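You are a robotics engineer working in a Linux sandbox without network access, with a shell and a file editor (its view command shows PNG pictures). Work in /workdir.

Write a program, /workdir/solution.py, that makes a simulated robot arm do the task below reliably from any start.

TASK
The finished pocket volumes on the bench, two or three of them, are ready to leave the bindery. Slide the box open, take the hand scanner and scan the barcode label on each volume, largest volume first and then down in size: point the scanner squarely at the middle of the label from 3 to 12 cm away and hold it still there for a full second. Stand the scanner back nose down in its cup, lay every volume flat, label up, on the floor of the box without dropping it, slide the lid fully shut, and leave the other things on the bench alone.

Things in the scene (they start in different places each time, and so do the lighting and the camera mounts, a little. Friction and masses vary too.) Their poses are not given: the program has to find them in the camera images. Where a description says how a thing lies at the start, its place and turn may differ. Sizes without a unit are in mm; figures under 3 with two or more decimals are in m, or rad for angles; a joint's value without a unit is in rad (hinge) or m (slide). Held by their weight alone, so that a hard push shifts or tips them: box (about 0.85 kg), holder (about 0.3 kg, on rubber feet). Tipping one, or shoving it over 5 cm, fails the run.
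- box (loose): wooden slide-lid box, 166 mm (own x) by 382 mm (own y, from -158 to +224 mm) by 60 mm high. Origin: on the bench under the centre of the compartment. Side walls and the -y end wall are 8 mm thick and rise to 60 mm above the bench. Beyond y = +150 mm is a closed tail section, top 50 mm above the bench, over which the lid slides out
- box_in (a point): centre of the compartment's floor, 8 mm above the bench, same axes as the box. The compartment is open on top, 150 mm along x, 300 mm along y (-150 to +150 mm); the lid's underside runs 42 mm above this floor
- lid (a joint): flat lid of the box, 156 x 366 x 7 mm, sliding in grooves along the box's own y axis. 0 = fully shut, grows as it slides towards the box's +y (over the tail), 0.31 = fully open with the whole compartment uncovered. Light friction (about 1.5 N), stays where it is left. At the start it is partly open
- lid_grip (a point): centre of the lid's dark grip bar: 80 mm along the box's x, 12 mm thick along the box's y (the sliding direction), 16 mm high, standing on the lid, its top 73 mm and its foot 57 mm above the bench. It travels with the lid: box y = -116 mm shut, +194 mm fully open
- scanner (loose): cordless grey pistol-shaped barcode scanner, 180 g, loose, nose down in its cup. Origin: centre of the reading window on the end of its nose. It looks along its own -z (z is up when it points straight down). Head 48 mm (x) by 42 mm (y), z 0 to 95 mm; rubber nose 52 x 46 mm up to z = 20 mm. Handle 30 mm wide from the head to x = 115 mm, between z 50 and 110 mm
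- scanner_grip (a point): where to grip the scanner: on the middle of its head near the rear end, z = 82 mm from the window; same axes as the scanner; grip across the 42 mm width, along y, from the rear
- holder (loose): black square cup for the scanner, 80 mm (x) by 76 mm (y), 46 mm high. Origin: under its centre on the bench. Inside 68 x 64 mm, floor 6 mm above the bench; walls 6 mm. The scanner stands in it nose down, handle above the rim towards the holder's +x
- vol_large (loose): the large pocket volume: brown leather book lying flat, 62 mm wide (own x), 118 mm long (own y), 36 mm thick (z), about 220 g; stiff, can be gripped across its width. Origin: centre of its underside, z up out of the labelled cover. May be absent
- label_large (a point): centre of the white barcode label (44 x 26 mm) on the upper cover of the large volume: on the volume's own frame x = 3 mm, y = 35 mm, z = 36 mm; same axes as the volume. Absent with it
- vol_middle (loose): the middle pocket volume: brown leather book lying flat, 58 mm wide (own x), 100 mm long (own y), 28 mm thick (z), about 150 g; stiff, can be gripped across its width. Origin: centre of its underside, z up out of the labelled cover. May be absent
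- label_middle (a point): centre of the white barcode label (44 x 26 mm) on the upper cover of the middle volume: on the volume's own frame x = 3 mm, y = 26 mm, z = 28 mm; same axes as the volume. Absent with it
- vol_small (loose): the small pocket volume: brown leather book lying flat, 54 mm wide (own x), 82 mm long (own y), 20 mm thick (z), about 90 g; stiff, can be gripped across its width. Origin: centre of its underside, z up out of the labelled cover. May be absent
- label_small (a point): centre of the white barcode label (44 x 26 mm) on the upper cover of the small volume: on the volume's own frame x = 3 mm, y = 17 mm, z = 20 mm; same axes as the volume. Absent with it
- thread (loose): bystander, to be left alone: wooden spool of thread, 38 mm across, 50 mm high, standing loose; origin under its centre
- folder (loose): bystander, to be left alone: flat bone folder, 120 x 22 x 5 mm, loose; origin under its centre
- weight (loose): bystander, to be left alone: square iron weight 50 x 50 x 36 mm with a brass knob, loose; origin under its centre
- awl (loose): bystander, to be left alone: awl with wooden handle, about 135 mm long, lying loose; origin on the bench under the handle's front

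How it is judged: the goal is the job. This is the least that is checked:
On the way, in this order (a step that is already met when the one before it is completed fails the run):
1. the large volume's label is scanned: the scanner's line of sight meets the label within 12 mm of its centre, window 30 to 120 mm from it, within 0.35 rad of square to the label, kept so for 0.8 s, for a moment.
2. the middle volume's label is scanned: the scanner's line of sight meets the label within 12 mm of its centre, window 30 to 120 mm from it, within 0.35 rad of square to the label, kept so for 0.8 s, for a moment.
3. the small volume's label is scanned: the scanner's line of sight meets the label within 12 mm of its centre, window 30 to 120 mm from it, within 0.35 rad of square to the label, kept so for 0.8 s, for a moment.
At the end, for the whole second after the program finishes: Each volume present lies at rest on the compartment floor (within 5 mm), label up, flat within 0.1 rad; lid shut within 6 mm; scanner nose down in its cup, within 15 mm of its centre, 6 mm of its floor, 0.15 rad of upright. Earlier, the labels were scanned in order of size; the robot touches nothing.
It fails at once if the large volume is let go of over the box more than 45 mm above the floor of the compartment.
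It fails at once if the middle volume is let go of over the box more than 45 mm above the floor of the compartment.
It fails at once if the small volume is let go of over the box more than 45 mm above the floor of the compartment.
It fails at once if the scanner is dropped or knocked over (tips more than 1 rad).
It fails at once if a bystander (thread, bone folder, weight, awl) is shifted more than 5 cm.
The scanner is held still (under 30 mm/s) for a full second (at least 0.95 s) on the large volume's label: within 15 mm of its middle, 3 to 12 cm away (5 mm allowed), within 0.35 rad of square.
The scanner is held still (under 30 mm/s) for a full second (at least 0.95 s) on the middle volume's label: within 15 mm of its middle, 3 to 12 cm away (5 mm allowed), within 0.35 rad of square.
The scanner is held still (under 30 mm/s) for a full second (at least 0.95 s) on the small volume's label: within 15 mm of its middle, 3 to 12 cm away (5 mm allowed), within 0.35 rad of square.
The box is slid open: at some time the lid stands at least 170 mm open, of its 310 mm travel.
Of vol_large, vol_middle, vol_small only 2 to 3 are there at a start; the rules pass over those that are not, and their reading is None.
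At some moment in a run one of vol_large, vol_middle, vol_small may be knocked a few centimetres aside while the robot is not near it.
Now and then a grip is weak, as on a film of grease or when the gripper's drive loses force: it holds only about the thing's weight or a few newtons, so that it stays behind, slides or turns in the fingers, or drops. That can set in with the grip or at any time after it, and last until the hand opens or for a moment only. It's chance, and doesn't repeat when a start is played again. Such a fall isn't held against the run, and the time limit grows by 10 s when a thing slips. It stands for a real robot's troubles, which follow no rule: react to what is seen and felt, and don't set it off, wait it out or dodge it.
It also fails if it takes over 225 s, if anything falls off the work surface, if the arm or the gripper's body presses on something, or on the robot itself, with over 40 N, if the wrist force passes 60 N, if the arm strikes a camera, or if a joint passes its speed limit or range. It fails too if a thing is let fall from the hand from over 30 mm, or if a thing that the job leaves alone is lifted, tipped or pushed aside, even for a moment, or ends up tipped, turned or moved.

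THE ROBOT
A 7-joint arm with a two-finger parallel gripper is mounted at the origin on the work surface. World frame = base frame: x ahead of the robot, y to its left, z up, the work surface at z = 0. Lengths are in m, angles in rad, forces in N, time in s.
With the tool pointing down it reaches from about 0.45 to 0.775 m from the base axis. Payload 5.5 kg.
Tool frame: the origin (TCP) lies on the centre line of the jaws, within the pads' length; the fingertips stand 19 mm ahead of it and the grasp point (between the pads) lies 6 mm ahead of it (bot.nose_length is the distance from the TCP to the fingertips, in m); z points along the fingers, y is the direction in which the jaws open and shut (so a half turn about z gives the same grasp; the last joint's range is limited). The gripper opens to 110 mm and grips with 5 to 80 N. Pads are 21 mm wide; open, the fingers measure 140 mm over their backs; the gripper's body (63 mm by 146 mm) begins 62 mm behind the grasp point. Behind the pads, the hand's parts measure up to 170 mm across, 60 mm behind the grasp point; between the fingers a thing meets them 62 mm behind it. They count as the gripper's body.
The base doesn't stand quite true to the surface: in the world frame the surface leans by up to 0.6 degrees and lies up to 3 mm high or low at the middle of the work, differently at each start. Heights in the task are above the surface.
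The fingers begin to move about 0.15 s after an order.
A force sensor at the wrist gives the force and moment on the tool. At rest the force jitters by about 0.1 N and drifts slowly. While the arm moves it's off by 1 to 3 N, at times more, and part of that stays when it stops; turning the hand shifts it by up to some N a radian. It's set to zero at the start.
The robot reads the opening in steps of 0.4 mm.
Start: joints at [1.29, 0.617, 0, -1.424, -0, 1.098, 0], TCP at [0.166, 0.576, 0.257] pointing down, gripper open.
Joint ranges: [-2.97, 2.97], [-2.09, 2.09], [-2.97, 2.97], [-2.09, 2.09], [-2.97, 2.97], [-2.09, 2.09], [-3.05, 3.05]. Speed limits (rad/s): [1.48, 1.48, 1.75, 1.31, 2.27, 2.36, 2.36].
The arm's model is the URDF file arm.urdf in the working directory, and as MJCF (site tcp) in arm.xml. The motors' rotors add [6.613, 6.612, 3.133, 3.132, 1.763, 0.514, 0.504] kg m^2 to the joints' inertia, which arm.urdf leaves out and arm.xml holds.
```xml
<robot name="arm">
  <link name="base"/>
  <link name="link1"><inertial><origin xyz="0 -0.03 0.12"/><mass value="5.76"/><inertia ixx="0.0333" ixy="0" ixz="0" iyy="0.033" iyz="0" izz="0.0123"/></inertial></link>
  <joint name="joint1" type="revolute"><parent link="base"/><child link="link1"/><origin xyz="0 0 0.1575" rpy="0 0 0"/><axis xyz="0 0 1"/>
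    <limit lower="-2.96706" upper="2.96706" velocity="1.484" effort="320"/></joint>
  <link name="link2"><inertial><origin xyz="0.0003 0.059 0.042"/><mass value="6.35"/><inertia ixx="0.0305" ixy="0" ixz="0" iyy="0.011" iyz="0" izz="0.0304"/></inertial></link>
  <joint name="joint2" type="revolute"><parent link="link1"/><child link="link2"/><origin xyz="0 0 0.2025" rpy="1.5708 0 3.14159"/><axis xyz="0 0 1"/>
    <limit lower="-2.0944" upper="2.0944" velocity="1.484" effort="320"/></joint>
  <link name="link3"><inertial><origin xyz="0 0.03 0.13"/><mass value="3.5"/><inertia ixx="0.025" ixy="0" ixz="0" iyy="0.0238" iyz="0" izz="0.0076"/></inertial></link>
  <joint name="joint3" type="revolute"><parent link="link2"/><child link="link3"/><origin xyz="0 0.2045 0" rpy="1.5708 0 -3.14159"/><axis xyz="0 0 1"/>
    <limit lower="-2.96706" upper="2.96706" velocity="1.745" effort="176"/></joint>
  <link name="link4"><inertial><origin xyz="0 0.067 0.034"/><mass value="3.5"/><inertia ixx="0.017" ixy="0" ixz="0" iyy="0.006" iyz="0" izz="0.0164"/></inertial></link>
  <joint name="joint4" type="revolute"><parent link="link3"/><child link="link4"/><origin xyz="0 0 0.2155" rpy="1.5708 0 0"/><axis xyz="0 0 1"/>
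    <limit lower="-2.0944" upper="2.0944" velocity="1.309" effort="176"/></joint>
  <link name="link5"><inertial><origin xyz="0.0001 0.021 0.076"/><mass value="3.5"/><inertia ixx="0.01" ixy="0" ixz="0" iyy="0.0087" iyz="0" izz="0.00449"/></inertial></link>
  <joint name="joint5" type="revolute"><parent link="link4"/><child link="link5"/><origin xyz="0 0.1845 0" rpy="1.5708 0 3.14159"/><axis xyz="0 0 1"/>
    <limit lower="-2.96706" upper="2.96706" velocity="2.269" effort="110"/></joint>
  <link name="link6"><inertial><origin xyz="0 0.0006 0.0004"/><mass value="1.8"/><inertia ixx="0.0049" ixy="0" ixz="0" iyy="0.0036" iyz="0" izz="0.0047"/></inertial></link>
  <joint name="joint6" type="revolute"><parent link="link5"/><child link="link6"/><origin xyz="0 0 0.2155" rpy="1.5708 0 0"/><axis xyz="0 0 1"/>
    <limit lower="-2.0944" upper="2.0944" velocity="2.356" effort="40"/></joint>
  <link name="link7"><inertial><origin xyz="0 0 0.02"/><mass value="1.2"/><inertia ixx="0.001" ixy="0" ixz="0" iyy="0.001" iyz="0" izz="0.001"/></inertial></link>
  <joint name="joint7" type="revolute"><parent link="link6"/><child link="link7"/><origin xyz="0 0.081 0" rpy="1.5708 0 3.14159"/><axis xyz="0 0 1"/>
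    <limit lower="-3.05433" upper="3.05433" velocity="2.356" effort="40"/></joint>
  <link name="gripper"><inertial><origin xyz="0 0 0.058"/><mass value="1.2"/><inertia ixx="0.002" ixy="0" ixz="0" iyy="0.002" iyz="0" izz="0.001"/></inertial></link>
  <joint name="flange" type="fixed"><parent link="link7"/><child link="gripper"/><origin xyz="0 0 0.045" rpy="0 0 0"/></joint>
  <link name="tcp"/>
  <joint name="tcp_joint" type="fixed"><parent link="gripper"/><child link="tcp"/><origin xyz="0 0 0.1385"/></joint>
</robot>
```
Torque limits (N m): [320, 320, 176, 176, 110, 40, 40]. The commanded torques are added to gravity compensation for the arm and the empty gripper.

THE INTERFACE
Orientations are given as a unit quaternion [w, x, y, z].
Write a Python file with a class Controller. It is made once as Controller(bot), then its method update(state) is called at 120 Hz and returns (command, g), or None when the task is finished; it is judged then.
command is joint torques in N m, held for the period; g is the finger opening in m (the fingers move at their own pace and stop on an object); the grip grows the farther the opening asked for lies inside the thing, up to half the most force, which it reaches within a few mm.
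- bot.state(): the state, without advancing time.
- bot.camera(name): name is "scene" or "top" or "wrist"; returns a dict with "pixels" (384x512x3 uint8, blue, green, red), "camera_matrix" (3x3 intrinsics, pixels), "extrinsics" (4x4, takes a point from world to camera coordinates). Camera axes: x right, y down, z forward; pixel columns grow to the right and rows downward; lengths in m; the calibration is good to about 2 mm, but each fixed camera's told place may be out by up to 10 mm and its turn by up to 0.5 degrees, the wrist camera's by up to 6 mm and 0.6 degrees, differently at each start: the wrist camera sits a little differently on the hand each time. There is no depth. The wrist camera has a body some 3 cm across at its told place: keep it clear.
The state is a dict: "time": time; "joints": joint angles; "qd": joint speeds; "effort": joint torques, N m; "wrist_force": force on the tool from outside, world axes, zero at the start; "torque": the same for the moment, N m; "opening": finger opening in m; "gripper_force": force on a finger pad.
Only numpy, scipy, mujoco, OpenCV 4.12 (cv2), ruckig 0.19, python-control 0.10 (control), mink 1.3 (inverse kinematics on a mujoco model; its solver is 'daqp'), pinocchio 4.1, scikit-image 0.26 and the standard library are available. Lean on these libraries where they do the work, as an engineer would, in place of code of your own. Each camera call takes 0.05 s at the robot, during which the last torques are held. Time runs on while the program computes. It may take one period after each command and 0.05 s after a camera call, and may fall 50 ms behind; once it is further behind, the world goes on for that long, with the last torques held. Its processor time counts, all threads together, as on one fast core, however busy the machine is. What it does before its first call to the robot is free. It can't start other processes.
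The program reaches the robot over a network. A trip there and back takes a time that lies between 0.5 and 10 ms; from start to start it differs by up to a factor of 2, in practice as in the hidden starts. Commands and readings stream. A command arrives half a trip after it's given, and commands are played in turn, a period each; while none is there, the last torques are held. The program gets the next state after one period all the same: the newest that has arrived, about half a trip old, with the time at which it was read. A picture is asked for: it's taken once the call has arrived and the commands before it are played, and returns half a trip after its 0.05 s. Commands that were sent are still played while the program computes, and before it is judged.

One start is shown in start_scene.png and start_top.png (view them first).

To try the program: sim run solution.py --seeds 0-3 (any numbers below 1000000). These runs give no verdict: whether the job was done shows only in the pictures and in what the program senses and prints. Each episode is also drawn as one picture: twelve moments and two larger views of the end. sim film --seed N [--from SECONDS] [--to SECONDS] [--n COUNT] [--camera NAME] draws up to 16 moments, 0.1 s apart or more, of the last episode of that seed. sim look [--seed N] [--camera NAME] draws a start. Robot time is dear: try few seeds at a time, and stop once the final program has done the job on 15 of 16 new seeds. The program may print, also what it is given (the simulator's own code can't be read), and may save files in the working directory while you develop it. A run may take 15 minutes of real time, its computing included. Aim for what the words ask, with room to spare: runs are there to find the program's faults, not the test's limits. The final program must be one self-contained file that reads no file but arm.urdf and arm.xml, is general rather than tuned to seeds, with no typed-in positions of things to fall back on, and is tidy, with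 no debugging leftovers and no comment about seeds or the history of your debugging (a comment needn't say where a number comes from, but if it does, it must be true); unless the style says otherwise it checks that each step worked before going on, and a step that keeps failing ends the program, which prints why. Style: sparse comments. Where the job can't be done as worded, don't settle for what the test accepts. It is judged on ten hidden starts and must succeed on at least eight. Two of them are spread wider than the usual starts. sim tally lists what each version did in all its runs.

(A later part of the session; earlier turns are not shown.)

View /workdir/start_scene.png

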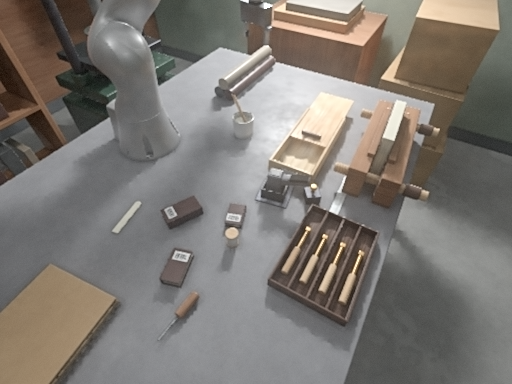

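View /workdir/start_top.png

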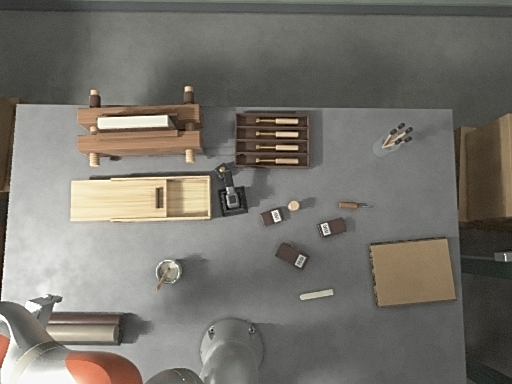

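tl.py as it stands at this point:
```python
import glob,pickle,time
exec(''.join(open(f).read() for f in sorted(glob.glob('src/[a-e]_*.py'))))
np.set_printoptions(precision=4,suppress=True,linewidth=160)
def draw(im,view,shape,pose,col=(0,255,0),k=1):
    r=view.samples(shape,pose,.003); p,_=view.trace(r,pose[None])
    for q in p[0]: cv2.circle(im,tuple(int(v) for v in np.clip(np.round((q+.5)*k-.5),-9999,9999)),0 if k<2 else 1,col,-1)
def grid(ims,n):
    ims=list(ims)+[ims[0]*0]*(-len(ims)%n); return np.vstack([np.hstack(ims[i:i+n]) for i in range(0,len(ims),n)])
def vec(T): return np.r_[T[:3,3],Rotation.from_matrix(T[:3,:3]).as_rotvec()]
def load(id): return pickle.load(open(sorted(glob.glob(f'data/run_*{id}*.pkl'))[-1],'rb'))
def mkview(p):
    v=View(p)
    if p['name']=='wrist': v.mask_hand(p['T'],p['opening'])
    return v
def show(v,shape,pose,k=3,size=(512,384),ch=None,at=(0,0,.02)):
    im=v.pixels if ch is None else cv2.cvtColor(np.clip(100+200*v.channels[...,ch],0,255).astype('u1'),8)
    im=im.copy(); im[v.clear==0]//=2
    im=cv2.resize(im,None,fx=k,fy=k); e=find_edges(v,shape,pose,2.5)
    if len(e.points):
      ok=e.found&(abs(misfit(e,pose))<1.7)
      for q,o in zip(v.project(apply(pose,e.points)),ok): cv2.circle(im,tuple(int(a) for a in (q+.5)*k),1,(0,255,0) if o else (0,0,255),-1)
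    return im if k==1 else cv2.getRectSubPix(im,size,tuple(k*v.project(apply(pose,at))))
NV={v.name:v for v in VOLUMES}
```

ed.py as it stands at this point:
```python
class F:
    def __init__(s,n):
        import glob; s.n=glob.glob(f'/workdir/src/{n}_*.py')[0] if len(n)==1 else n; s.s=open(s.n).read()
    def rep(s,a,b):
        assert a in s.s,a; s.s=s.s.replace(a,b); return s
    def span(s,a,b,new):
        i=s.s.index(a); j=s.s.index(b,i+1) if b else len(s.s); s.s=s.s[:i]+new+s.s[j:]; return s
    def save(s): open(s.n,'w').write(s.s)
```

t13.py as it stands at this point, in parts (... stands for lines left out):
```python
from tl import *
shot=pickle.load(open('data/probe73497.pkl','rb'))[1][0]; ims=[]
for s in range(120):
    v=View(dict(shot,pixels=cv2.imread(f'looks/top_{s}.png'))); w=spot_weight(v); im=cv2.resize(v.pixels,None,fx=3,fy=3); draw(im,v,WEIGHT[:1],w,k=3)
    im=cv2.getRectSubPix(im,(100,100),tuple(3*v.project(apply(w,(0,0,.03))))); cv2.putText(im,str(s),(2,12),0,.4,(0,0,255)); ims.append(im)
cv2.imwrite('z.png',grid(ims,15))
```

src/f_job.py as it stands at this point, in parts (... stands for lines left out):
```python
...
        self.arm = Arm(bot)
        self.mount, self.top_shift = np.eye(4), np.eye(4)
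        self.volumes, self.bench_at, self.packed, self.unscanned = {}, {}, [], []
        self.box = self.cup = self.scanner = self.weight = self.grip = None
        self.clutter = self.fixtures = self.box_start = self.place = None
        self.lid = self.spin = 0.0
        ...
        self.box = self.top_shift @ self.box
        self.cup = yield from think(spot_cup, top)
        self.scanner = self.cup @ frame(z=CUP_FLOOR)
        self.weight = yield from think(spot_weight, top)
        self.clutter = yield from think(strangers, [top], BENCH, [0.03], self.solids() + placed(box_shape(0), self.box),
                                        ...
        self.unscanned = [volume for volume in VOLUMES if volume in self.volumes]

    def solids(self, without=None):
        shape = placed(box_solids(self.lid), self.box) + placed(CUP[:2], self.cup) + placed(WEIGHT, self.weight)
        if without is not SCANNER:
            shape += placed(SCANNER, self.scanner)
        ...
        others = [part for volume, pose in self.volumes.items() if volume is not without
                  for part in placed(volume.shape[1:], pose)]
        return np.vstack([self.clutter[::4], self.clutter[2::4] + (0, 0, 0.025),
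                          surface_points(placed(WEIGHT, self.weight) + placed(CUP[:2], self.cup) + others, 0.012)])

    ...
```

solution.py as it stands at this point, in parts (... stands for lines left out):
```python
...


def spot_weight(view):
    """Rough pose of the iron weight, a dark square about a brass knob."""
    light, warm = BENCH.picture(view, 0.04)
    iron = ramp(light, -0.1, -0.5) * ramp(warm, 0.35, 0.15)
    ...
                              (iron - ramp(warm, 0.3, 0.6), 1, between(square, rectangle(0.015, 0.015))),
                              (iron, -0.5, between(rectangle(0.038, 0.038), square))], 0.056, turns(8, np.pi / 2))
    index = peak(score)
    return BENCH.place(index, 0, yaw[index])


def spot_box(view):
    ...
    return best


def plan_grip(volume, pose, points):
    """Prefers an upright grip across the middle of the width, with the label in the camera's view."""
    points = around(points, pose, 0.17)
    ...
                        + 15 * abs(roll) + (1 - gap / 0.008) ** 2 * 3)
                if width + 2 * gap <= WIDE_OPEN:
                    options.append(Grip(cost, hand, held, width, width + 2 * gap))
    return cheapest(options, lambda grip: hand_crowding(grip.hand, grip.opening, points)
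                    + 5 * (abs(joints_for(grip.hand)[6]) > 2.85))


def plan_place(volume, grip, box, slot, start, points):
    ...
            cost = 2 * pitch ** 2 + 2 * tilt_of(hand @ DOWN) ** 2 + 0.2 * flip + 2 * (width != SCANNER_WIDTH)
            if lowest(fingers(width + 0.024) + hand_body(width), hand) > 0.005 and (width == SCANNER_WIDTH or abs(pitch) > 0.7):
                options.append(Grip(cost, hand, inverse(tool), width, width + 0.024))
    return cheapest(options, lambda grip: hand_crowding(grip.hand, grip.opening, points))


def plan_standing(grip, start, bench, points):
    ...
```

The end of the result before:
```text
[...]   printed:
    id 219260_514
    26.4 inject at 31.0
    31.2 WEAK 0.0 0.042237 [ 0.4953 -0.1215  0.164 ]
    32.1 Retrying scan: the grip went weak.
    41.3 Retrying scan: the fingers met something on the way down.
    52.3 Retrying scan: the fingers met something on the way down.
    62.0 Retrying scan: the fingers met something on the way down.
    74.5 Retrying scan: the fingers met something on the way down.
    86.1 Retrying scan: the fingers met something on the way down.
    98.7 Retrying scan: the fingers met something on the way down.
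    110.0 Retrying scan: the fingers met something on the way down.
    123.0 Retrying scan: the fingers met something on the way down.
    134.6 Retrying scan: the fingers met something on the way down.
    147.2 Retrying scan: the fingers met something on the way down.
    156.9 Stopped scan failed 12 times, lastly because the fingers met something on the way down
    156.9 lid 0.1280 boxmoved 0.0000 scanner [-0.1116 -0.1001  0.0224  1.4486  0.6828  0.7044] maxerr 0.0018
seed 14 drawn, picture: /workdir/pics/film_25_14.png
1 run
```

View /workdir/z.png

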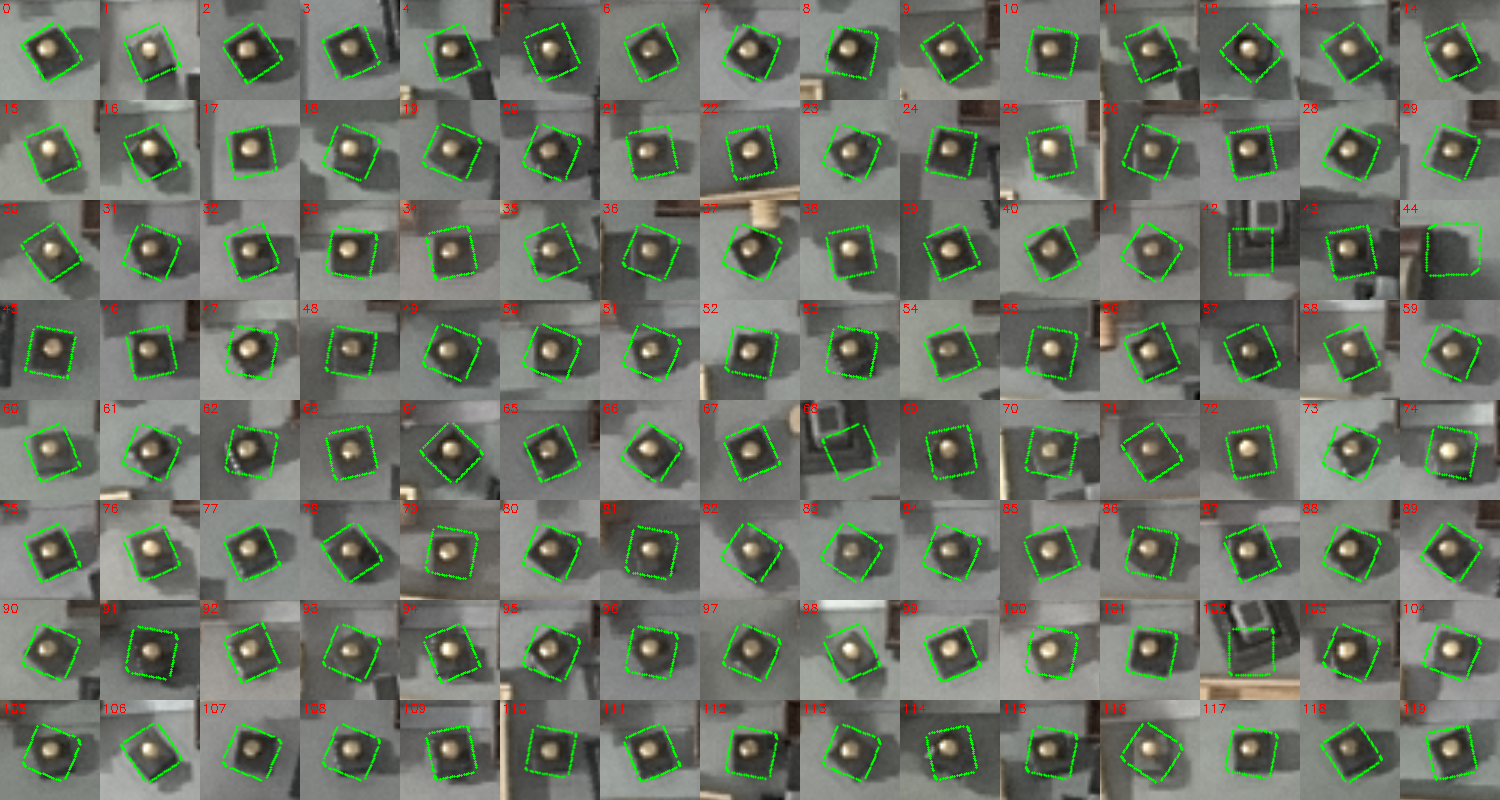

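```bash
cd /workdir; grep -v plan_carry data/run_219260_514.txt | sed 's/array//g;s/  */ /g' | awk '$1>30 && $1<63'; cat > t14.py <<'EOF'
from tl import *
L,P,_=load('219260_514'); m=(L[:,0]>39)&(L[:,0]<41.3); print(L[m][np.linalg.norm(L[m,4:7],axis=1).argmax()])
i=[k for k,p in enumerate(P) if p['t']>42][0]
ims=[cv2.resize(cv2.imread(f'looks/top_{s}.png')[130:258,150:321],(512,384)) for s in (42,44,68,102)]+[show(mkview(P[k]),SCANNER,P[i]['scanner'],2,at=SCANNER_MIDDLE) for k in (i-3,i-1)]
cv2.imwrite('z.png',grid(ims,3))
g=plan_scanner_grip(P[i]['scanner'],np.zeros((0,3))); print(g.hand)
EOF
python t14.py
```

View /workdir/z.png

```text
31.2 WEAK 0.0 0.042237 [ 0.4953 -0.1215 0.164 ]
31.2 release [ 0.4874 -0.1214 0.084 -0.0014 -0.0008 -0.0236] [-0.1584 0.099 -0.5003]
32.1 Retrying scan: the grip went weak.
33.3 snap 15 wrist
34.6 snap 16 wrist
36.2 snap 17 wrist
36.2 fit_stray_scanner (([ 0.5034, -0.1257, -0.0155, 0.2041, -0.1043, -0.2155]), 0.24) cpu 0.26
36.6 fit_stray_scanner (([ 0.4944, -0.1208, -0.0026, 0.1296, -0.1805, -0.3548]), 0.26) cpu 0.21
36.9 fit_stray_scanner (([ 0.518 , -0.1466, 0.0324, 0.0849, 0.0455, 0.1258]), 0.25) cpu 0.19
37.1 fit_stray_scanner (([ 0.5297, -0.2062, 0.0122, -0.21 , 0.7013, 0.4963]), 0.38) cpu 0.24
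37.4 fit_stray_scanner (([ 0.5236, -0.1849, 0.0188, 1.4688, 0.5958, 0.7236]), 0.71) cpu 0.21
37.7 fit_stray_scanner (([ 0.4683, -0.1606, -0. , -1.3937, -0.11 , -0.1118]), 0.25) cpu 0.21
37.9 fit_stray_scanner (([ 0.522 , -0.114 , 0.0264, -0.3111, -1.5555, -0.0852]), 0.22) cpu 0.20
38.2 plan_scanner_grip (42.13, ([ 0. , 0.0112, 0.0373, -0.9319, 0.9319, 1.3621]), 0.05) cpu 0.01
41.3 Retrying scan: the fingers met something on the way down.
45.2 snap 18 wrist
46.6 snap 19 wrist
48.1 snap 20 wrist
48.1 fit_stray_scanner (([ 0.5237, -0.1826, 0.0153, 1.4269, 0.6157, 0.6944]), 0.82) cpu 0.23
48.5 plan_scanner_grip (40.25, ([ 0. , 0.0112, 0.0373, -0.9319, 0.9319, 1.3621]), 0.05) cpu 0.01
52.3 Retrying scan: the fingers met something on the way down.
55.5 snap 21 wrist
56.9 snap 22 wrist
58.5 snap 23 wrist
58.5 fit_stray_scanner (([ 0.5242, -0.1835, 0.0211, 1.4563, 0.6526, 0.682 ]), 0.82) cpu 0.22
58.9 plan_scanner_grip (38.55, ([ 0. , 0.0112, 0.0373, -0.9319, 0.9319, 1.3621]), 0.05) cpu 0.01
62.0 Retrying scan: the fingers met something on the way down.
[40.7667  0.5598 -0.2225  0.0741  0.4762 -4.1668 30.0098 -0.8616  1.686   0.28    0.074  16.0639  0.074   0.0003]
[[ 0.722  -0.6612 -0.2037  0.5506]
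 [-0.6069 -0.7467  0.2723 -0.21  ]
 [-0.3321 -0.073  -0.9404  0.0312]
 [ 0.      0.      0.      1.    ]]
```

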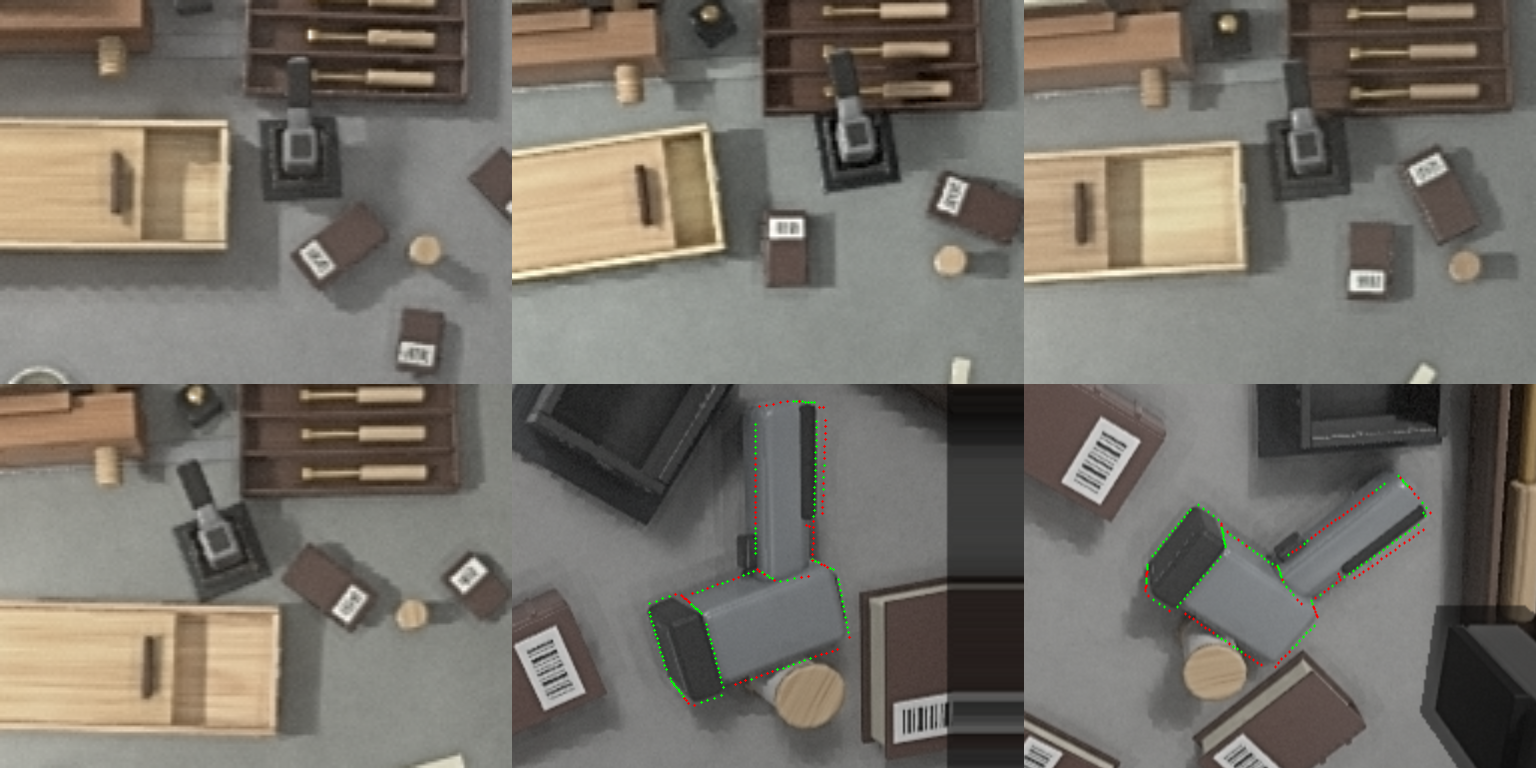

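```bash
cd /workdir; python - <<'EOF'
from ed import F
F('c').rep('"""Rough pose of the iron weight, a dark square about a brass knob."""','"""The iron weight, a dark square about a brass knob, as a placed shape; empty if it is out of reach."""').rep('''    return BENCH.place(index, 0, yaw[index])
''','''    return placed(WEIGHT, BENCH.place(index, 0, yaw[index])) if score[index] > 1.0 else []
''').save()
F('f').rep("placed(WEIGHT, self.weight)","self.weight").save()
f=F('e')
f.rep("def plan_grip(",'''def unobstructed(grip, points):
    if clearance(fingers(grip.opening) + hand_body(grip.opening), grip.hand, points) < -0.003:
        raise Failure("there is no room for the hand")
    return grip


def plan_grip(''')
f.rep('''    return cheapest(options, lambda grip: hand_crowding(grip.hand, grip.opening, points)
                    + 5 * (abs(joints_for(grip.hand)[6]) > 2.85))
''','''    best = cheapest(options, lambda grip: hand_crowding(grip.hand, grip.opening, points)
                    + 5 * (abs(joints_for(grip.hand)[6]) > 2.85))
    return unobstructed(best, points)
''').rep("    return cheapest(options, lambda grip: hand_crowding(grip.hand, grip.opening, points))","    return unobstructed(cheapest(options, lambda grip: hand_crowding(grip.hand, grip.opening, points)), points)")
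f.save()
EOF
python - <<'EOF'
from tl import *
shot=pickle.load(open('data/probe73497.pkl','rb'))[1][0]
print([s for s in range(120) if not spot_weight(View(dict(shot,pixels=cv2.imread(f'looks/top_{s}.png'))))])
EOF
cat src/f_job.py; for k in 'search (2' 'search (1' 'search (3' 'search (5' fit_in_hand; do echo "$k"; cat data/run_21[789][79,0-9]*.txt | grep -F "$k" | sed 's/.*), \([0-9.]*\)) cpu.*/\1/' | sort -n | head -14 | xargs; done; grep -h plan_grip data/run_21[89]*.txt | awk '{print $5}' | sort -rn | head -8 | xargs
```

```text
[42, 44, 68, 102]
# ---------------------------------------------------------------- the job

ATTEMPTS = 6
TRAVEL_HEIGHT = 0.165
CARRY_HEIGHT = 0.080
SQUEEZE = 0.008
LID_OPEN = 0.303
SCAN_DISTANCE, SCAN_TIME = 0.050, 1.4
WEAK_GRIP = 28.0
GOOD_FIT = 0.7

SIDE_VIEWS = [dict(aim=(-0.04, -0.045)), dict(aim=(-0.04, 0.075))]
SEARCH_VIEWS = [dict(aim=(0.02, -0.06)), dict(aim=(0.02, 0.09)), dict(spin=1.0, aim=(0.02, 0.0))]
CALIBRATION_VIEWS = [dict(),
                     dict(spin=1.3, lean=(0.35, 0), standoff=0.17, aim=(-0.03, 0.08)),
                     dict(lean=(0, 0.35), standoff=0.30, aim=(-0.08, 0)),
                     dict(spin=-1.3, lean=(-0.35, 0), standoff=0.17, aim=(-0.03, -0.06))]


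class Slipped(Failure):
    """The thing in the hand has left it."""


class Weakened(Failure):
    """The pads have lost their force."""


class NeedsFreeHand(Failure):
    """The scanner has to be put back before scanning can go on."""


class Controller:
    def __init__(self, bot):
        self.bot = bot
        self.arm = Arm(bot)
        self.mount, self.top_shift = np.eye(4), np.eye(4)
        self.volumes, self.bench_at, self.packed, self.unscanned = {}, {}, [], []
        self.box = self.cup = self.scanner = self.weight = self.grip = None
        self.clutter = self.fixtures = self.box_start = self.place = None
        self.lid = self.spin = 0.0
        self.job = self.run()

    def update(self, state):
        self.arm.sense(state)
        try:
            next(self.job)
        except StopIteration:
            return None
        return self.arm.torque(), self.arm.opening

    def run(self):
        try:
            yield from self.insist("finding the volumes", self.survey)
            yield from self.insist("opening the box", self.set_lid, LID_OPEN, 0.012)
            yield from self.insist("scanning", self.scan_all)
            while len(self.packed) < len(self.volumes):
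                volume = yield from self.easiest_volume()
                yield from self.insist(f"packing the {volume.name}", self.pack, volume)
            yield from self.insist("shutting the box", self.set_lid, 0.0, 0.003)
            print("Done: the volumes are scanned and packed, and the box is shut.")
        except Failure as failure:
            print(f"Stopped: {failure}.")
        yield from self.arm.wait(0.3)
        self.arm.coasting = True
        yield

    def insist(self, name, step, *args):
        for attempt in range(1, ATTEMPTS + 1):
            self.spin = 0.7 * (-1) ** attempt * (attempt > 1)  # a retry looks from another side
            try:
                return (yield from step(*args))
            except Failure as failure:
                if attempt == ATTEMPTS:
                    raise Failure(f"{name} failed {ATTEMPTS} times, lastly because {failure}") from failure
                print(f"Retrying {name}: {failure}.")

    # ---- looking

    def snap(self, camera="wrist"):
        yield from self.arm.wait(0.08)
        shot = yield from self.arm.pause_for(self.bot.camera, camera)
        if camera == "top":
            view = View(shot)
            view.pose = self.top_shift @ view.pose
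        else:
            view = View(shot, self.mount)
            view.mask_hand(self.arm.pose(), self.arm.state["opening"])
        return view

    def look(self, target, spin=0.0, **how):
        yield from self.arm.rise(TRAVEL_HEIGHT)
        self.arm.opening = WIDE_OPEN
        hand = viewpoint(target, spin + self.spin, **how)
        yield from self.arm.move(within_reach(at_height(hand, max(hand[2, 3], TRAVEL_HEIGHT + 0.07 * tilt_of(hand @ DOWN)))))
        return (yield from self.snap())

    def look_around(self, target, standoff=0.17):
        views = []
        for how in SIDE_VIEWS:
            views.append((yield from self.look(target, standoff=standoff, **how)))
        return views

    def overview(self):
        """A top picture, taken with the arm swung clear beyond the box."""
        if self.box is not None:
            yield from self.arm.rise(TRAVEL_HEIGHT)
            yield from self.arm.move(frame(rz=bearing(self.box[:3, 3]) + 0.8) @ frame(0.55, 0, 0.28) @ DOWN)
        return (yield from self.snap("top"))

    def bench(self):
        return np.mean(list(self.bench_at.values()) or 0.0)

    def over_compartment(self, point):
        return np.all(np.abs(apply(inverse(self.box), point)[:2]) < BOX_INSIDE)

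    def read_label(self, view, near, wanted, slack=0.002):
        """The wanted volume whose label is nearest to a point, and its pose."""
        for quad in sorted(find_labels(view), key=lambda quad: np.linalg.norm(quad.mean(0) - view.project(near))):
            inside = self.over_compartment(view.on_plane(quad, 0.035).mean(0))
            support = self.box[2, 3] + BOX_FLOOR if inside else self.bench()
            volume, fit = yield from self.arm.pause_for(identify, view, quad, VOLUMES, support, slack)
            if volume in wanted and fit.quality > GOOD_FIT:
                return volume, fit.pose
        return None, None

    def calibrate_wrist(self, point):
        views, poses, wanted = [], [], VOLUMES
        for how in CALIBRATION_VIEWS:
            view = yield from self.look(point, **how)
            volume, pose = yield from self.read_label(view, point, wanted, 0.005)
            if volume:
                views, poses, wanted = views + [view], poses + [pose], [volume]
                point = (pose @ volume.label)[:3, 3]
            elif not views:
                break
        if len(views) < 3:
            return False
        mount, fit = yield from self.arm.pause_for(calibrate, views, wanted[0], poses)
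        if fit.quality < 0.85 or np.abs(mount[:3, 3]).max() > 0.010 or turn_between(mount, np.eye(4)) > 0.025:
            return False
        self.mount, self.bench_at = mount, {wanted[0]: fit.pose[2, 3]}
        return True

    def visit(self, spot):
        """Add the volume at a spot seen from above, if there is one; returns its label's offset from the spot."""
        point = spot.pose[:3, 3]
        for _ in range(2):
            view = yield from self.look(point, standoff=0.2, **SIDE_VIEWS[0])
            volume, pose = yield from self.read_label(view, point, [each for each in VOLUMES if each not in self.volumes])
            if not volume:
                break
            aimed_at, point = point, (pose @ volume.label)[:3, 3]
            if np.linalg.norm(point - aimed_at) < 0.04:
                yield from self.measure_volume(volume, pose, view)
                self.bench_at[volume] = self.volumes[volume][2, 3]
                return (point - spot.pose[:3, 3])[:2]
        known = [(pose @ volume.label)[:3, 3] for volume, pose in self.volumes.items()]
        for quad in find_labels(view):
            label = view.on_plane(quad, point[2]).mean(0)
            if np.linalg.norm(label - point) < 0.1 and all(np.linalg.norm(label - other) > 0.02 for other in known):
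                raise Failure("a label belongs to no volume found so far")
        return None

    def survey(self):
        think = self.arm.pause_for
        self.volumes, self.top_shift = {}, np.eye(4)
        top = yield from self.overview()
        spots = yield from think(spot_labels, top)
        self.box, self.lid = yield from think(spot_box, top)
        for spot in spots:
            if self.bench_at or (yield from self.calibrate_wrist(spot.pose[:3, 3])):
                break
        else:
            raise Failure("no label served to calibrate the wrist camera")
        shifts = []
        for spot in spots:
            if len(self.volumes) < len(VOLUMES):
                shifts.append((yield from self.visit(spot)))
        if len(self.volumes) < np.clip(sum(spot.quality > 1.7 for spot in spots), 2, 3):
            raise Failure("too few volumes were found")
        shifts = [shift for shift in shifts if shift is not None and np.linalg.norm(shift) < 0.028]
        self.top_shift = frame(*np.median(shifts or [(0, 0)], axis=0))
        top.pose = self.top_shift @ top.pose
        self.box = self.top_shift @ self.box
        self.cup = yield from think(spot_cup, top)
        self.scanner = self.cup @ frame(z=CUP_FLOOR)
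        self.weight = yield from think(spot_weight, top)
        self.clutter = yield from think(strangers, [top], BENCH, [0.03], self.solids() + placed(box_shape(0), self.box),
                                        0.012, 0.15)
        self.fixtures = self.clutter[bulky(self.clutter)][::3]
        self.unscanned = [volume for volume in VOLUMES if volume in self.volumes]

    def solids(self, without=None):
        shape = placed(box_solids(self.lid), self.box) + placed(CUP[:2], self.cup) + self.weight
        if without is not SCANNER:
            shape += placed(SCANNER, self.scanner)
        for volume, pose in self.volumes.items():
            if volume is not without:
                shape += placed(volume.shape[1:], pose)
        return shape

    def fragile(self, without):
        """Points on the things that nothing should fall on."""
        others = [part for volume, pose in self.volumes.items() if volume is not without
                  for part in placed(volume.shape[1:], pose)]
        return np.vstack([self.clutter[::4], self.clutter[2::4] + (0, 0, 0.025),
                          surface_points(self.weight + placed(CUP[:2], self.cup) + others, 0.012)])

    def obstacles(self, without):
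        return np.vstack([self.fragile(without), surface_points(placed(box_shape(0)[:1], self.box), 0.02)])

    def measure_volume(self, volume, pose, first_view):
        second_view = yield from self.look(apply(pose, (0, 0, volume.thickness)), **SIDE_VIEWS[1])
        views = [first_view, second_view]
        fit = yield from self.arm.pause_for(refine, views, volume.shape, pose, (0.005, 0.005, 0.008, 0.03, 0.03, 0.05),
                                            (7, 4, 2.5, 2))
        if tilt_of(fit.pose) < 0.12:  # propped on another thing, it would lean more
            fit = yield from self.arm.pause_for(refine, views, volume.shape, level(fit.pose), (0.005, 0.005, 0.008, 0, 0, 0.05))
        if min(quality([view], volume.shape, fit.pose) for view in views) < GOOD_FIT:
            raise Failure(f"two views of the {volume.name} disagree")
        self.volumes[volume] = fit.pose
        return views

    def locate_volume(self, volume):
        """Measure a volume afresh, searching wider if it has moved; returns the views used."""
        point = apply(self.volumes[volume], (0, 0, volume.thickness))
        places = [(point, 0.17), (point, 0.30)]
        overview_taken = False
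        while places:
            point, standoff = places.pop(0)
            view = yield from self.look(point, standoff=standoff, **SIDE_VIEWS[0])
            seen, pose = yield from self.read_label(view, point, [volume])
            if seen:
                self.volumes[volume] = pose
                return (yield from self.measure_volume(volume, pose, view))
            if not places and not overview_taken:
                spots = yield from self.arm.pause_for(spot_labels, (yield from self.overview()))
                places, overview_taken = [(spot.pose[:3, 3], 0.2) for spot in spots], True
        raise Failure(f"the label of the {volume.name} is nowhere to be seen")

    def locate_box(self):
        views = []
        for y, spin in (-0.08, 0.0), (max(self.lid + BAR_SHUT - 0.03, 0.03), 0.5):
            views.append((yield from self.look(apply(self.box, (0, y, BOX_HEIGHT)), spin, standoff=0.2)))
        box = yield from self.arm.pause_for(search, views, box_shape(self.lid), self.box, (0.010, 0.012, 0.002, 0, 0, 0.04))
        bar = yield from self.arm.pause_for(search, views, BAR, box.pose @ frame(y=self.lid), (0, 0.04, 0, 0, 0, 0))
        if box.quality < GOOD_FIT or bar.quality < 0.55:
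            self.box, self.lid = yield from self.arm.pause_for(spot_box, (yield from self.overview()))
            raise Failure("the box's outline was not found")
        self.box, self.lid = box.pose, (inverse(box.pose) @ bar.pose)[1, 3]
        if self.box_start is None:
            self.box_start = self.box
        if distance(self.box, self.box_start) > 0.04:
            raise Failure("the box has been pushed out of its place")

    def locate_scanner(self):
        think = self.arm.pause_for
        if distance(self.scanner, self.cup) < 0.06:
            views = yield from self.look_around(apply(self.cup, (0.02, 0, 0.06)), 0.19)
            cup = yield from think(search, views, CUP, self.cup, (0.010, 0.010, 0.002, 0, 0, 0.1))
            if cup.quality > 0.6:
                self.cup = cup.pose
                fit = yield from think(search, views, SCANNER_IN_CUP, self.cup @ frame(z=CUP_FLOOR),
                                       (0.004, 0.004, 0.001, 0.003, 0.003, 0.08))
                if fit.quality > GOOD_FIT:
                    self.scanner = level(fit.pose)
                    return
        yield from self.find_stray_scanner()

    def find_stray_scanner(self):
        """Try each way the scanner can come to rest near where it was last known."""
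        views = []
        for how in SEARCH_VIEWS:
            views.append((yield from self.look((*apply(self.scanner, SCANNER_MIDDLE)[:2], 0.04), standoff=0.27, **how)))
        fits = []
        for turn in 0, 0.9, -0.9:
            for rest in [np.eye(4)] + SCANNER_RESTS:
                guess = level(self.scanner) @ frame(rz=turn) @ rest if fits else self.scanner
                fits.append((yield from self.arm.pause_for(fit_stray_scanner, views, guess)))
                if fits[-1].quality > 0.82:
                    break
            if best_of(fits).quality > GOOD_FIT:
                pose = best_of(fits).pose
                self.scanner = level(pose) if tilt_of(pose) < 0.05 else pose
                return
        if best_of(fits).quality > 0.55:
            self.scanner = best_of(fits).pose
        raise Failure("the scanner's outline was not found")

    # ---- holding things

    def dropped(self):
        return self.arm.state["opening"] < self.grip.width - SQUEEZE / 2

    def faltering(self):
        return self.dropped() or self.arm.state["gripper_force"] < WEAK_GRIP

    def check_grip(self):
        if self.dropped():
            raise Slipped("it slipped out of the hand")

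    def take(self, grip, volume=None):
        """Come down along the fingers, close them and make sure that they met the thing."""
        arm = self.arm
        near = within_reach(grip.hand @ frame(z=-0.055))
        yield from arm.rise(TRAVEL_HEIGHT)
        arm.opening = grip.opening
        yield from arm.move(within_reach(at_height(near, max(near[2, 3], TRAVEL_HEIGHT))))
        yield from arm.slide(near, 0.3)
        if volume:
            view = yield from self.snap()
            if (yield from arm.pause_for(label_has_moved, view.halved(), volume, self.volumes[volume])):
                raise Failure("it has moved since it was measured")
        if (yield from arm.probe(grip.hand, 0.05, 5.0)) and distance(arm.pose(), grip.hand) > 0.003:
< truncated lines 316-322 >
...e("the fingers did not close on the expected width")

    def lift_off(self, shape):
        """Raise the held thing a little and see that it came along."""
        hand, held = self.arm.pose(), self.grip.held
        yield from self.carry(within_reach(frame(z=0.02) @ hand), 0.12)
        yield from self.has_shifted(shape, (yield from self.snap()))
        if (self.grip.held @ inverse(held))[2, 3] > 0.005:
            self.grip = self.grip._replace(held=held)
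            raise Weakened("it slid in the fingers when lifted")

    def release(self, opening):
        self.grip = None
        yield from self.arm.set_jaws(min(opening, WIDE_OPEN))
        hand = self.arm.pose()
        way_out = max(TRAVEL_HEIGHT - hand[2, 3], 0.03) if tilt_of(hand @ DOWN) < 0.05 else 0.05
        yield from self.arm.slide(within_reach(hand @ frame(z=-way_out)), 0.3)

    def carry(self, goal, speed, bulge=None):
        return (yield from self.holding(self.arm.move(goal, speed, bulge, self.faltering)))

    def holding(self, motion):
        """Run a motion that halts when the grip falters; returns whether it was completed."""
        halted = yield from motion
        self.check_grip()
        if self.faltering():
            raise Weakened("the grip went weak")
        return not halted

    def carry_over(self, thing, shape, goal):
        """Lift the held thing and take it to above the hand pose `goal`."""
        def plan(floor):
            return plan_carry(placed(shape, self.grip.held), self.arm.pose(), goal, floor,
                              surface_points(self.solids(thing), 0.012), self.fragile(thing), self.fixtures)

        for sag in 0.0, 0.008, 0.016:
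            height, bulge = yield from self.arm.pause_for(plan, self.bench() + CARRY_HEIGHT + sag)
            hand = self.arm.pose()
            lifted = hand[2, 3] > height - 0.004 or (yield from self.carry(within_reach(at_height(hand, height)), 0.15))
            if lifted and (yield from self.carry(within_reach(at_height(goal, height)), 0.3, bulge)):
                return
        raise Weakened("the grip keeps faltering")

    def give_up_grip(self, thing, shape):
        """Get a weakly held thing down at once, or open the empty hand; returns where to look for the thing."""
        arm, grip = self.arm, self.grip
        hand, shape = arm.pose(), placed(shape, grip.held)
        if not self.dropped() and arm.state["gripper_force"] > 0.5:
            rest = grip.hand
            if np.hypot(*(hand - rest)[:2, 3]) > 0.02:
                rest = self.resting_place(thing, shape, hand)
            if np.hypot(*(hand - rest)[:2, 3]) > 0.002:
                yield from arm.slide(within_reach(at_height(rest, hand[2, 3])), 0.3, self.dropped)
            low = within_reach(at_height(rest, min(hand[2, 3], rest[2, 3] + 0.02)))
            if not (self.dropped() or (yield from arm.slide(low, 0.25, self.dropped))):
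                yield from arm.probe(within_reach(rest), 0.04, 4.0, self.dropped)
        pose = arm.pose() @ grip.held
        if arm.state["gripper_force"] < 0.5:
            pose = at_height(pose, self.bench())
        yield from self.release(grip.width + 0.012)
        return pose

    def resting_place(self, thing, shape, hand):
        """The nearest hand pose at which a held thing would stand on something safe."""
        below = frame(z=self.bench() - lowest(shape, hand)) @ hand
        origin = (hand @ self.grip.held)[:3, 3]
        if thing is SCANNER and np.linalg.norm(origin[:2] - self.cup[:2, 3]) < 0.05:
            return self.cup @ frame(z=CUP_FLOOR) @ inverse(self.grip.held)
        for volume, pose in self.volumes.items():
            if thing is SCANNER and np.linalg.norm(origin[:2] - (pose @ volume.label)[:2, 3]) < 0.012:
                return frame(z=volume.thickness) @ below
        if thing is not SCANNER and self.over_compartment(origin):
            return self.place
        return free_spot(shape, below, self.obstacles(thing))

    def has_shifted(self, shape, view):
        """Whether the thing has slid or turned between the pads; if so, the grip is brought up to date."""
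        self.check_grip()
        hand = self.arm.pose()
        pose = yield from self.arm.pause_for(fit_in_hand, view.halved(), placed(shape, self.grip.held), hand)
        if distance(pose, hand) < 0.004 and turn_between(pose, hand) < 0.06:
            return False
        self.grip = self.grip._replace(held=inverse(hand) @ pose @ self.grip.held)
        return True

    def set_down(self, hand, gap):
        """Lower the held thing until it rests, and let go there. Backs off if it catches on the way."""
        arm = self.arm
        start = arm.pose()
        caught = yield from arm.probe(within_reach(frame(z=0.007) @ hand), 0.07, 6.0, self.dropped)
        if not caught:
            yield from arm.probe(within_reach(frame(z=-0.008) @ hand), 0.015, 3.5, self.dropped)
        self.check_grip()
        if arm.pose()[2, 3] > hand[2, 3] + 0.016:
            yield from self.carry(start, 0.1)
            raise Blocked("it caught on something on the way down")
        yield from self.release(self.grip.width + 2 * gap)

    # ---- the lid

    def set_lid(self, target, tolerance):
        def hand_at(lid):
            hand = self.box @ frame(0, BAR_SHUT + lid, 0.062 + FINGERTIP)
            return hand @ frame(rz=np.pi * (np.cos(yaw_of(self.box) - bearing(self.box[:3, 3])) < 0)) @ DOWN

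        yield from self.locate_box()
        if abs(self.lid - target) < tolerance:
            return
        yield from self.take(Grip(0, within_reach(hand_at(self.lid)), None, BAR_THICKNESS, 0.030))
        # A stiff arm would lift the box on a leaning bench and drag it along; bearing down pins it instead.
        with self.arm.pressing(self.box[:3, [0, 2]]):
            try:
                jammed = yield from self.arm.probe(within_reach(hand_at(max(target, 0.008))), 0.12, 7.0)
                if target == 0 and not jammed:
                    yield from self.arm.probe(within_reach(hand_at(-0.002)), 0.015, 4.0)
            except Blocked:
                jammed = True
        self.lid = (inverse(self.box) @ self.arm.pose())[1, 3] - BAR_SHUT
        yield from self.release(0.030)
        yield from self.locate_box()
        if abs(self.lid - target) > tolerance:
            raise Failure(f"the lid {'jammed' if jammed else 'stopped'} {1000 * self.lid:.0f} mm open")

    # ---- the scanner

    def scanner_is_home(self):
        offset = inverse(self.cup @ frame(z=CUP_FLOOR)) @ self.scanner
        return np.hypot(*offset[:2, 3]) < 0.012 and abs(offset[2, 3]) < 0.004 and tilt_of(offset) < 0.08

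    def scan_all(self):
        try:
            if not self.grip:
                yield from self.locate_scanner()
                if not self.unscanned and self.scanner_is_home():
                    return
                yield from self.take_scanner()
            try:
                while self.unscanned:
                    yield from self.scan(self.unscanned[0])
                    self.unscanned.pop(0)
            except NeedsFreeHand:
                yield from self.stow_scanner()
                yield from self.locate_volume(self.unscanned[0])
                raise
            yield from self.stow_scanner()
        except (Slipped, Weakened):
            self.scanner = yield from self.give_up_grip(SCANNER, SCANNER)
            raise
        yield from self.locate_scanner()
        if not self.scanner_is_home():
            raise Failure("the scanner does not stand properly in its cup")

    def take_scanner(self):
        """Grip the scanner from the rear, standing it up first if it has fallen over."""
        think = self.arm.pause_for
        for _ in range(ATTEMPTS):
            points = np.vstack([self.fragile(SCANNER), surface_points(self.solids(SCANNER), 0.01)])
            yield from self.take((yield from think(plan_scanner_grip, self.scanner, points)))
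            if turn_between(self.grip.held, DOWN) < 0.2:
                return (yield from self.lift_off(SCANNER))
            hand = yield from think(plan_standing, self.grip, self.arm.pose(), self.bench(), self.obstacles(SCANNER))
            yield from self.carry_over(SCANNER, SCANNER, hand)
            self.scanner = hand @ self.grip.held
            yield from self.set_down(hand, 0.012)
            yield from self.locate_scanner()
        raise Failure("the scanner cannot be gripped from the rear")

    def scan(self, volume):
        """Hold the scanner over a label; it counts if neither has moved between a look before and one after."""
        yield from self.peek(volume)
        for _ in range(ATTEMPTS):
            label = self.volumes[volume] @ volume.label
            window = label @ frame(z=SCAN_DISTANCE, rz=yaw_of(self.cup) - yaw_of(label))
            hand = within_reach(window @ inverse(self.grip.held), label[:3, 3])
            yield from self.carry_over(SCANNER, SCANNER, hand)
            held_still = ((yield from self.carry(hand, 0.1))
                          and (yield from self.holding(self.arm.wait(SCAN_TIME, self.faltering))))
            yield from self.peek(volume)
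            if held_still and distance(label, self.volumes[volume] @ volume.label) < 0.006:
                return
        raise NeedsFreeHand(f"the {volume.name} does not stay in place")

    def peek(self, volume):
        """Check on the grip and, from beside it, on the volume."""
        label = (self.volumes[volume] @ volume.label)[:3, 3]
        for x, y in (0.0, -0.08), (-0.03, 0.11), (-0.03, -0.14):
            window = frame(*label, rz=yaw_of(self.cup)) @ frame(x, y, SCAN_DISTANCE)
            for other, pose in self.volumes.items():
                if np.linalg.norm((pose @ other.label - window)[:2, 3]) < 0.025:
                    window = window @ frame(0.05)
            yield from self.carry_over(SCANNER, SCANNER, window @ inverse(self.grip.held))
            view = yield from self.snap()
            if (yield from self.has_shifted(SCANNER, view)):
                raise NeedsFreeHand("the scanner shifted in the fingers")
            view.clear[view.covered_by(placed(SCANNER, self.arm.pose() @ self.grip.held), 0.002)] = 0
            seen, pose = yield from self.read_label(view, label, [volume])
            if seen:
                self.volumes[volume] = pose
                return
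        raise NeedsFreeHand(f"the {volume.name} cannot be seen past the scanner")

    def stow_scanner(self):
        home = self.cup @ frame(z=CUP_FLOOR)
        for _ in range(2):
            yield from self.carry_over(SCANNER, SCANNER, home @ inverse(self.grip.held))
            if not (yield from self.has_shifted(SCANNER, (yield from self.snap()))):
                break
        yield from self.set_down(home @ inverse(self.grip.held), 0.012)
        self.scanner = home

    # ---- the volumes

    def easiest_volume(self):
        costs = {}
        for volume in VOLUMES:
            if volume in self.volumes and volume not in self.packed:
                points = yield from self.arm.pause_for(surface_points, self.solids(volume))
                costs[volume] = (yield from self.arm.pause_for(plan_grip, volume, self.volumes[volume], points)).cost
                if costs[volume] < 0.5:
                    break
        return min(costs, key=costs.get)

    def next_slot(self, volume):
        """Where along the box the volume belongs: it is filled from the far end, with equal gaps."""
        gap = (2 * BOX_INSIDE[1] - sum(each.width for each in self.volumes)) / (len(self.volumes) + 1)
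        return BOX_INSIDE[1] - sum(each.width + gap for each in self.packed) - gap - volume.width / 2

    def lies_in_box(self, volume):
        pose = self.volumes[volume]
        return (self.over_compartment(pose[:3, 3]) and tilt_of(pose) < 0.05
                and abs(pose[2, 3] - self.box[2, 3] - BOX_FLOOR) < 0.005)

    def pack(self, volume):
        think = self.arm.pause_for
        try:
            if not self.grip:
                views = yield from self.locate_volume(volume)
                if self.lies_in_box(volume):
                    return self.packed.append(volume)
                pose = self.volumes[volume]
                chart = Chart(at_height(level(pose), self.bench_at[volume]), (-0.1, -0.1), (0.1, 0.1), 0.002)
                unknown = yield from think(strangers, views, chart, (0.012, 0.03, 0.05),
                                           self.solids() + placed(box_shape(0), self.box), 0.004, 0.4)
                points = np.vstack([unknown, (yield from think(surface_points, self.solids(volume)))])
                yield from self.take((yield from think(plan_grip, volume, pose, points)), volume)
                yield from self.lift_off(volume.shape)
            yield from self.lay_in_box(volume)
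        except (Slipped, Weakened):
            self.volumes[volume] = yield from self.give_up_grip(volume, volume.shape)
            raise
        yield from self.locate_volume(volume)
        if not self.lies_in_box(volume):
            raise Failure("it does not lie flat on the floor of the box")
        self.packed.append(volume)

    def lay_in_box(self, volume):
        def plan():
            fixtures = [self.fixtures + (0, 0, z) for z in (0.05, 0.11)]  # their height is not known
            points = np.vstack([surface_points(self.solids(volume))] + fixtures)
            return plan_place(volume, self.grip, self.box, self.next_slot(volume), self.arm.pose(), points).hand

        for check in True, False:
            self.place = yield from self.arm.pause_for(plan)
            yield from self.carry_over(volume, volume.shape, self.place)
            if check and not (yield from self.has_shifted(volume.shape, (yield from self.snap()))):
                break
        origin, held = self.volumes[volume], self.grip.held
        try:
            yield from self.set_down(self.place, 0.005)
        except Blocked:
            if self.grip:
                aside = free_spot(volume.shape, at_height(level(origin), self.bench()), self.obstacles(volume))
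                yield from self.carry_over(volume, volume.shape, aside @ inverse(held))
                yield from self.set_down(within_reach(aside @ inverse(held)), 0.005)
                self.volumes[volume] = aside
            yield from self.locate_box()
            for other in self.packed:
                yield from self.locate_volume(other)
            raise
        self.volumes[volume] = self.place @ held
search (2
0.6 0.64 0.67 0.68 0.69 0.91 0.95 0.96 0.96 0.97 0.98 0.98 0.98 0.99
search (1
0.85 0.89 0.91 0.92 0.93 0.94 0.94 0.95 0.95 0.95 0.96 0.96 0.96 0.96
search (3
0.85 0.86 0.88 0.89 0.9 0.9 0.94 0.94 0.96 0.96 0.98 0.98 0.99 0.99
search (5
0.84 0.85 0.86 0.87 0.88 0.88 0.89 0.89 0.9 0.9 0.9 0.9 0.9 0.91
fit_in_hand
0.73 0.78 0.79 0.79 0.8 0.8 0.81 0.81 0.82 0.83 0.83 0.83 0.83 0.84
5.58, 5.5, 5.5, 5.5, 3.0, 3.0, 2.93, 2.85,
```

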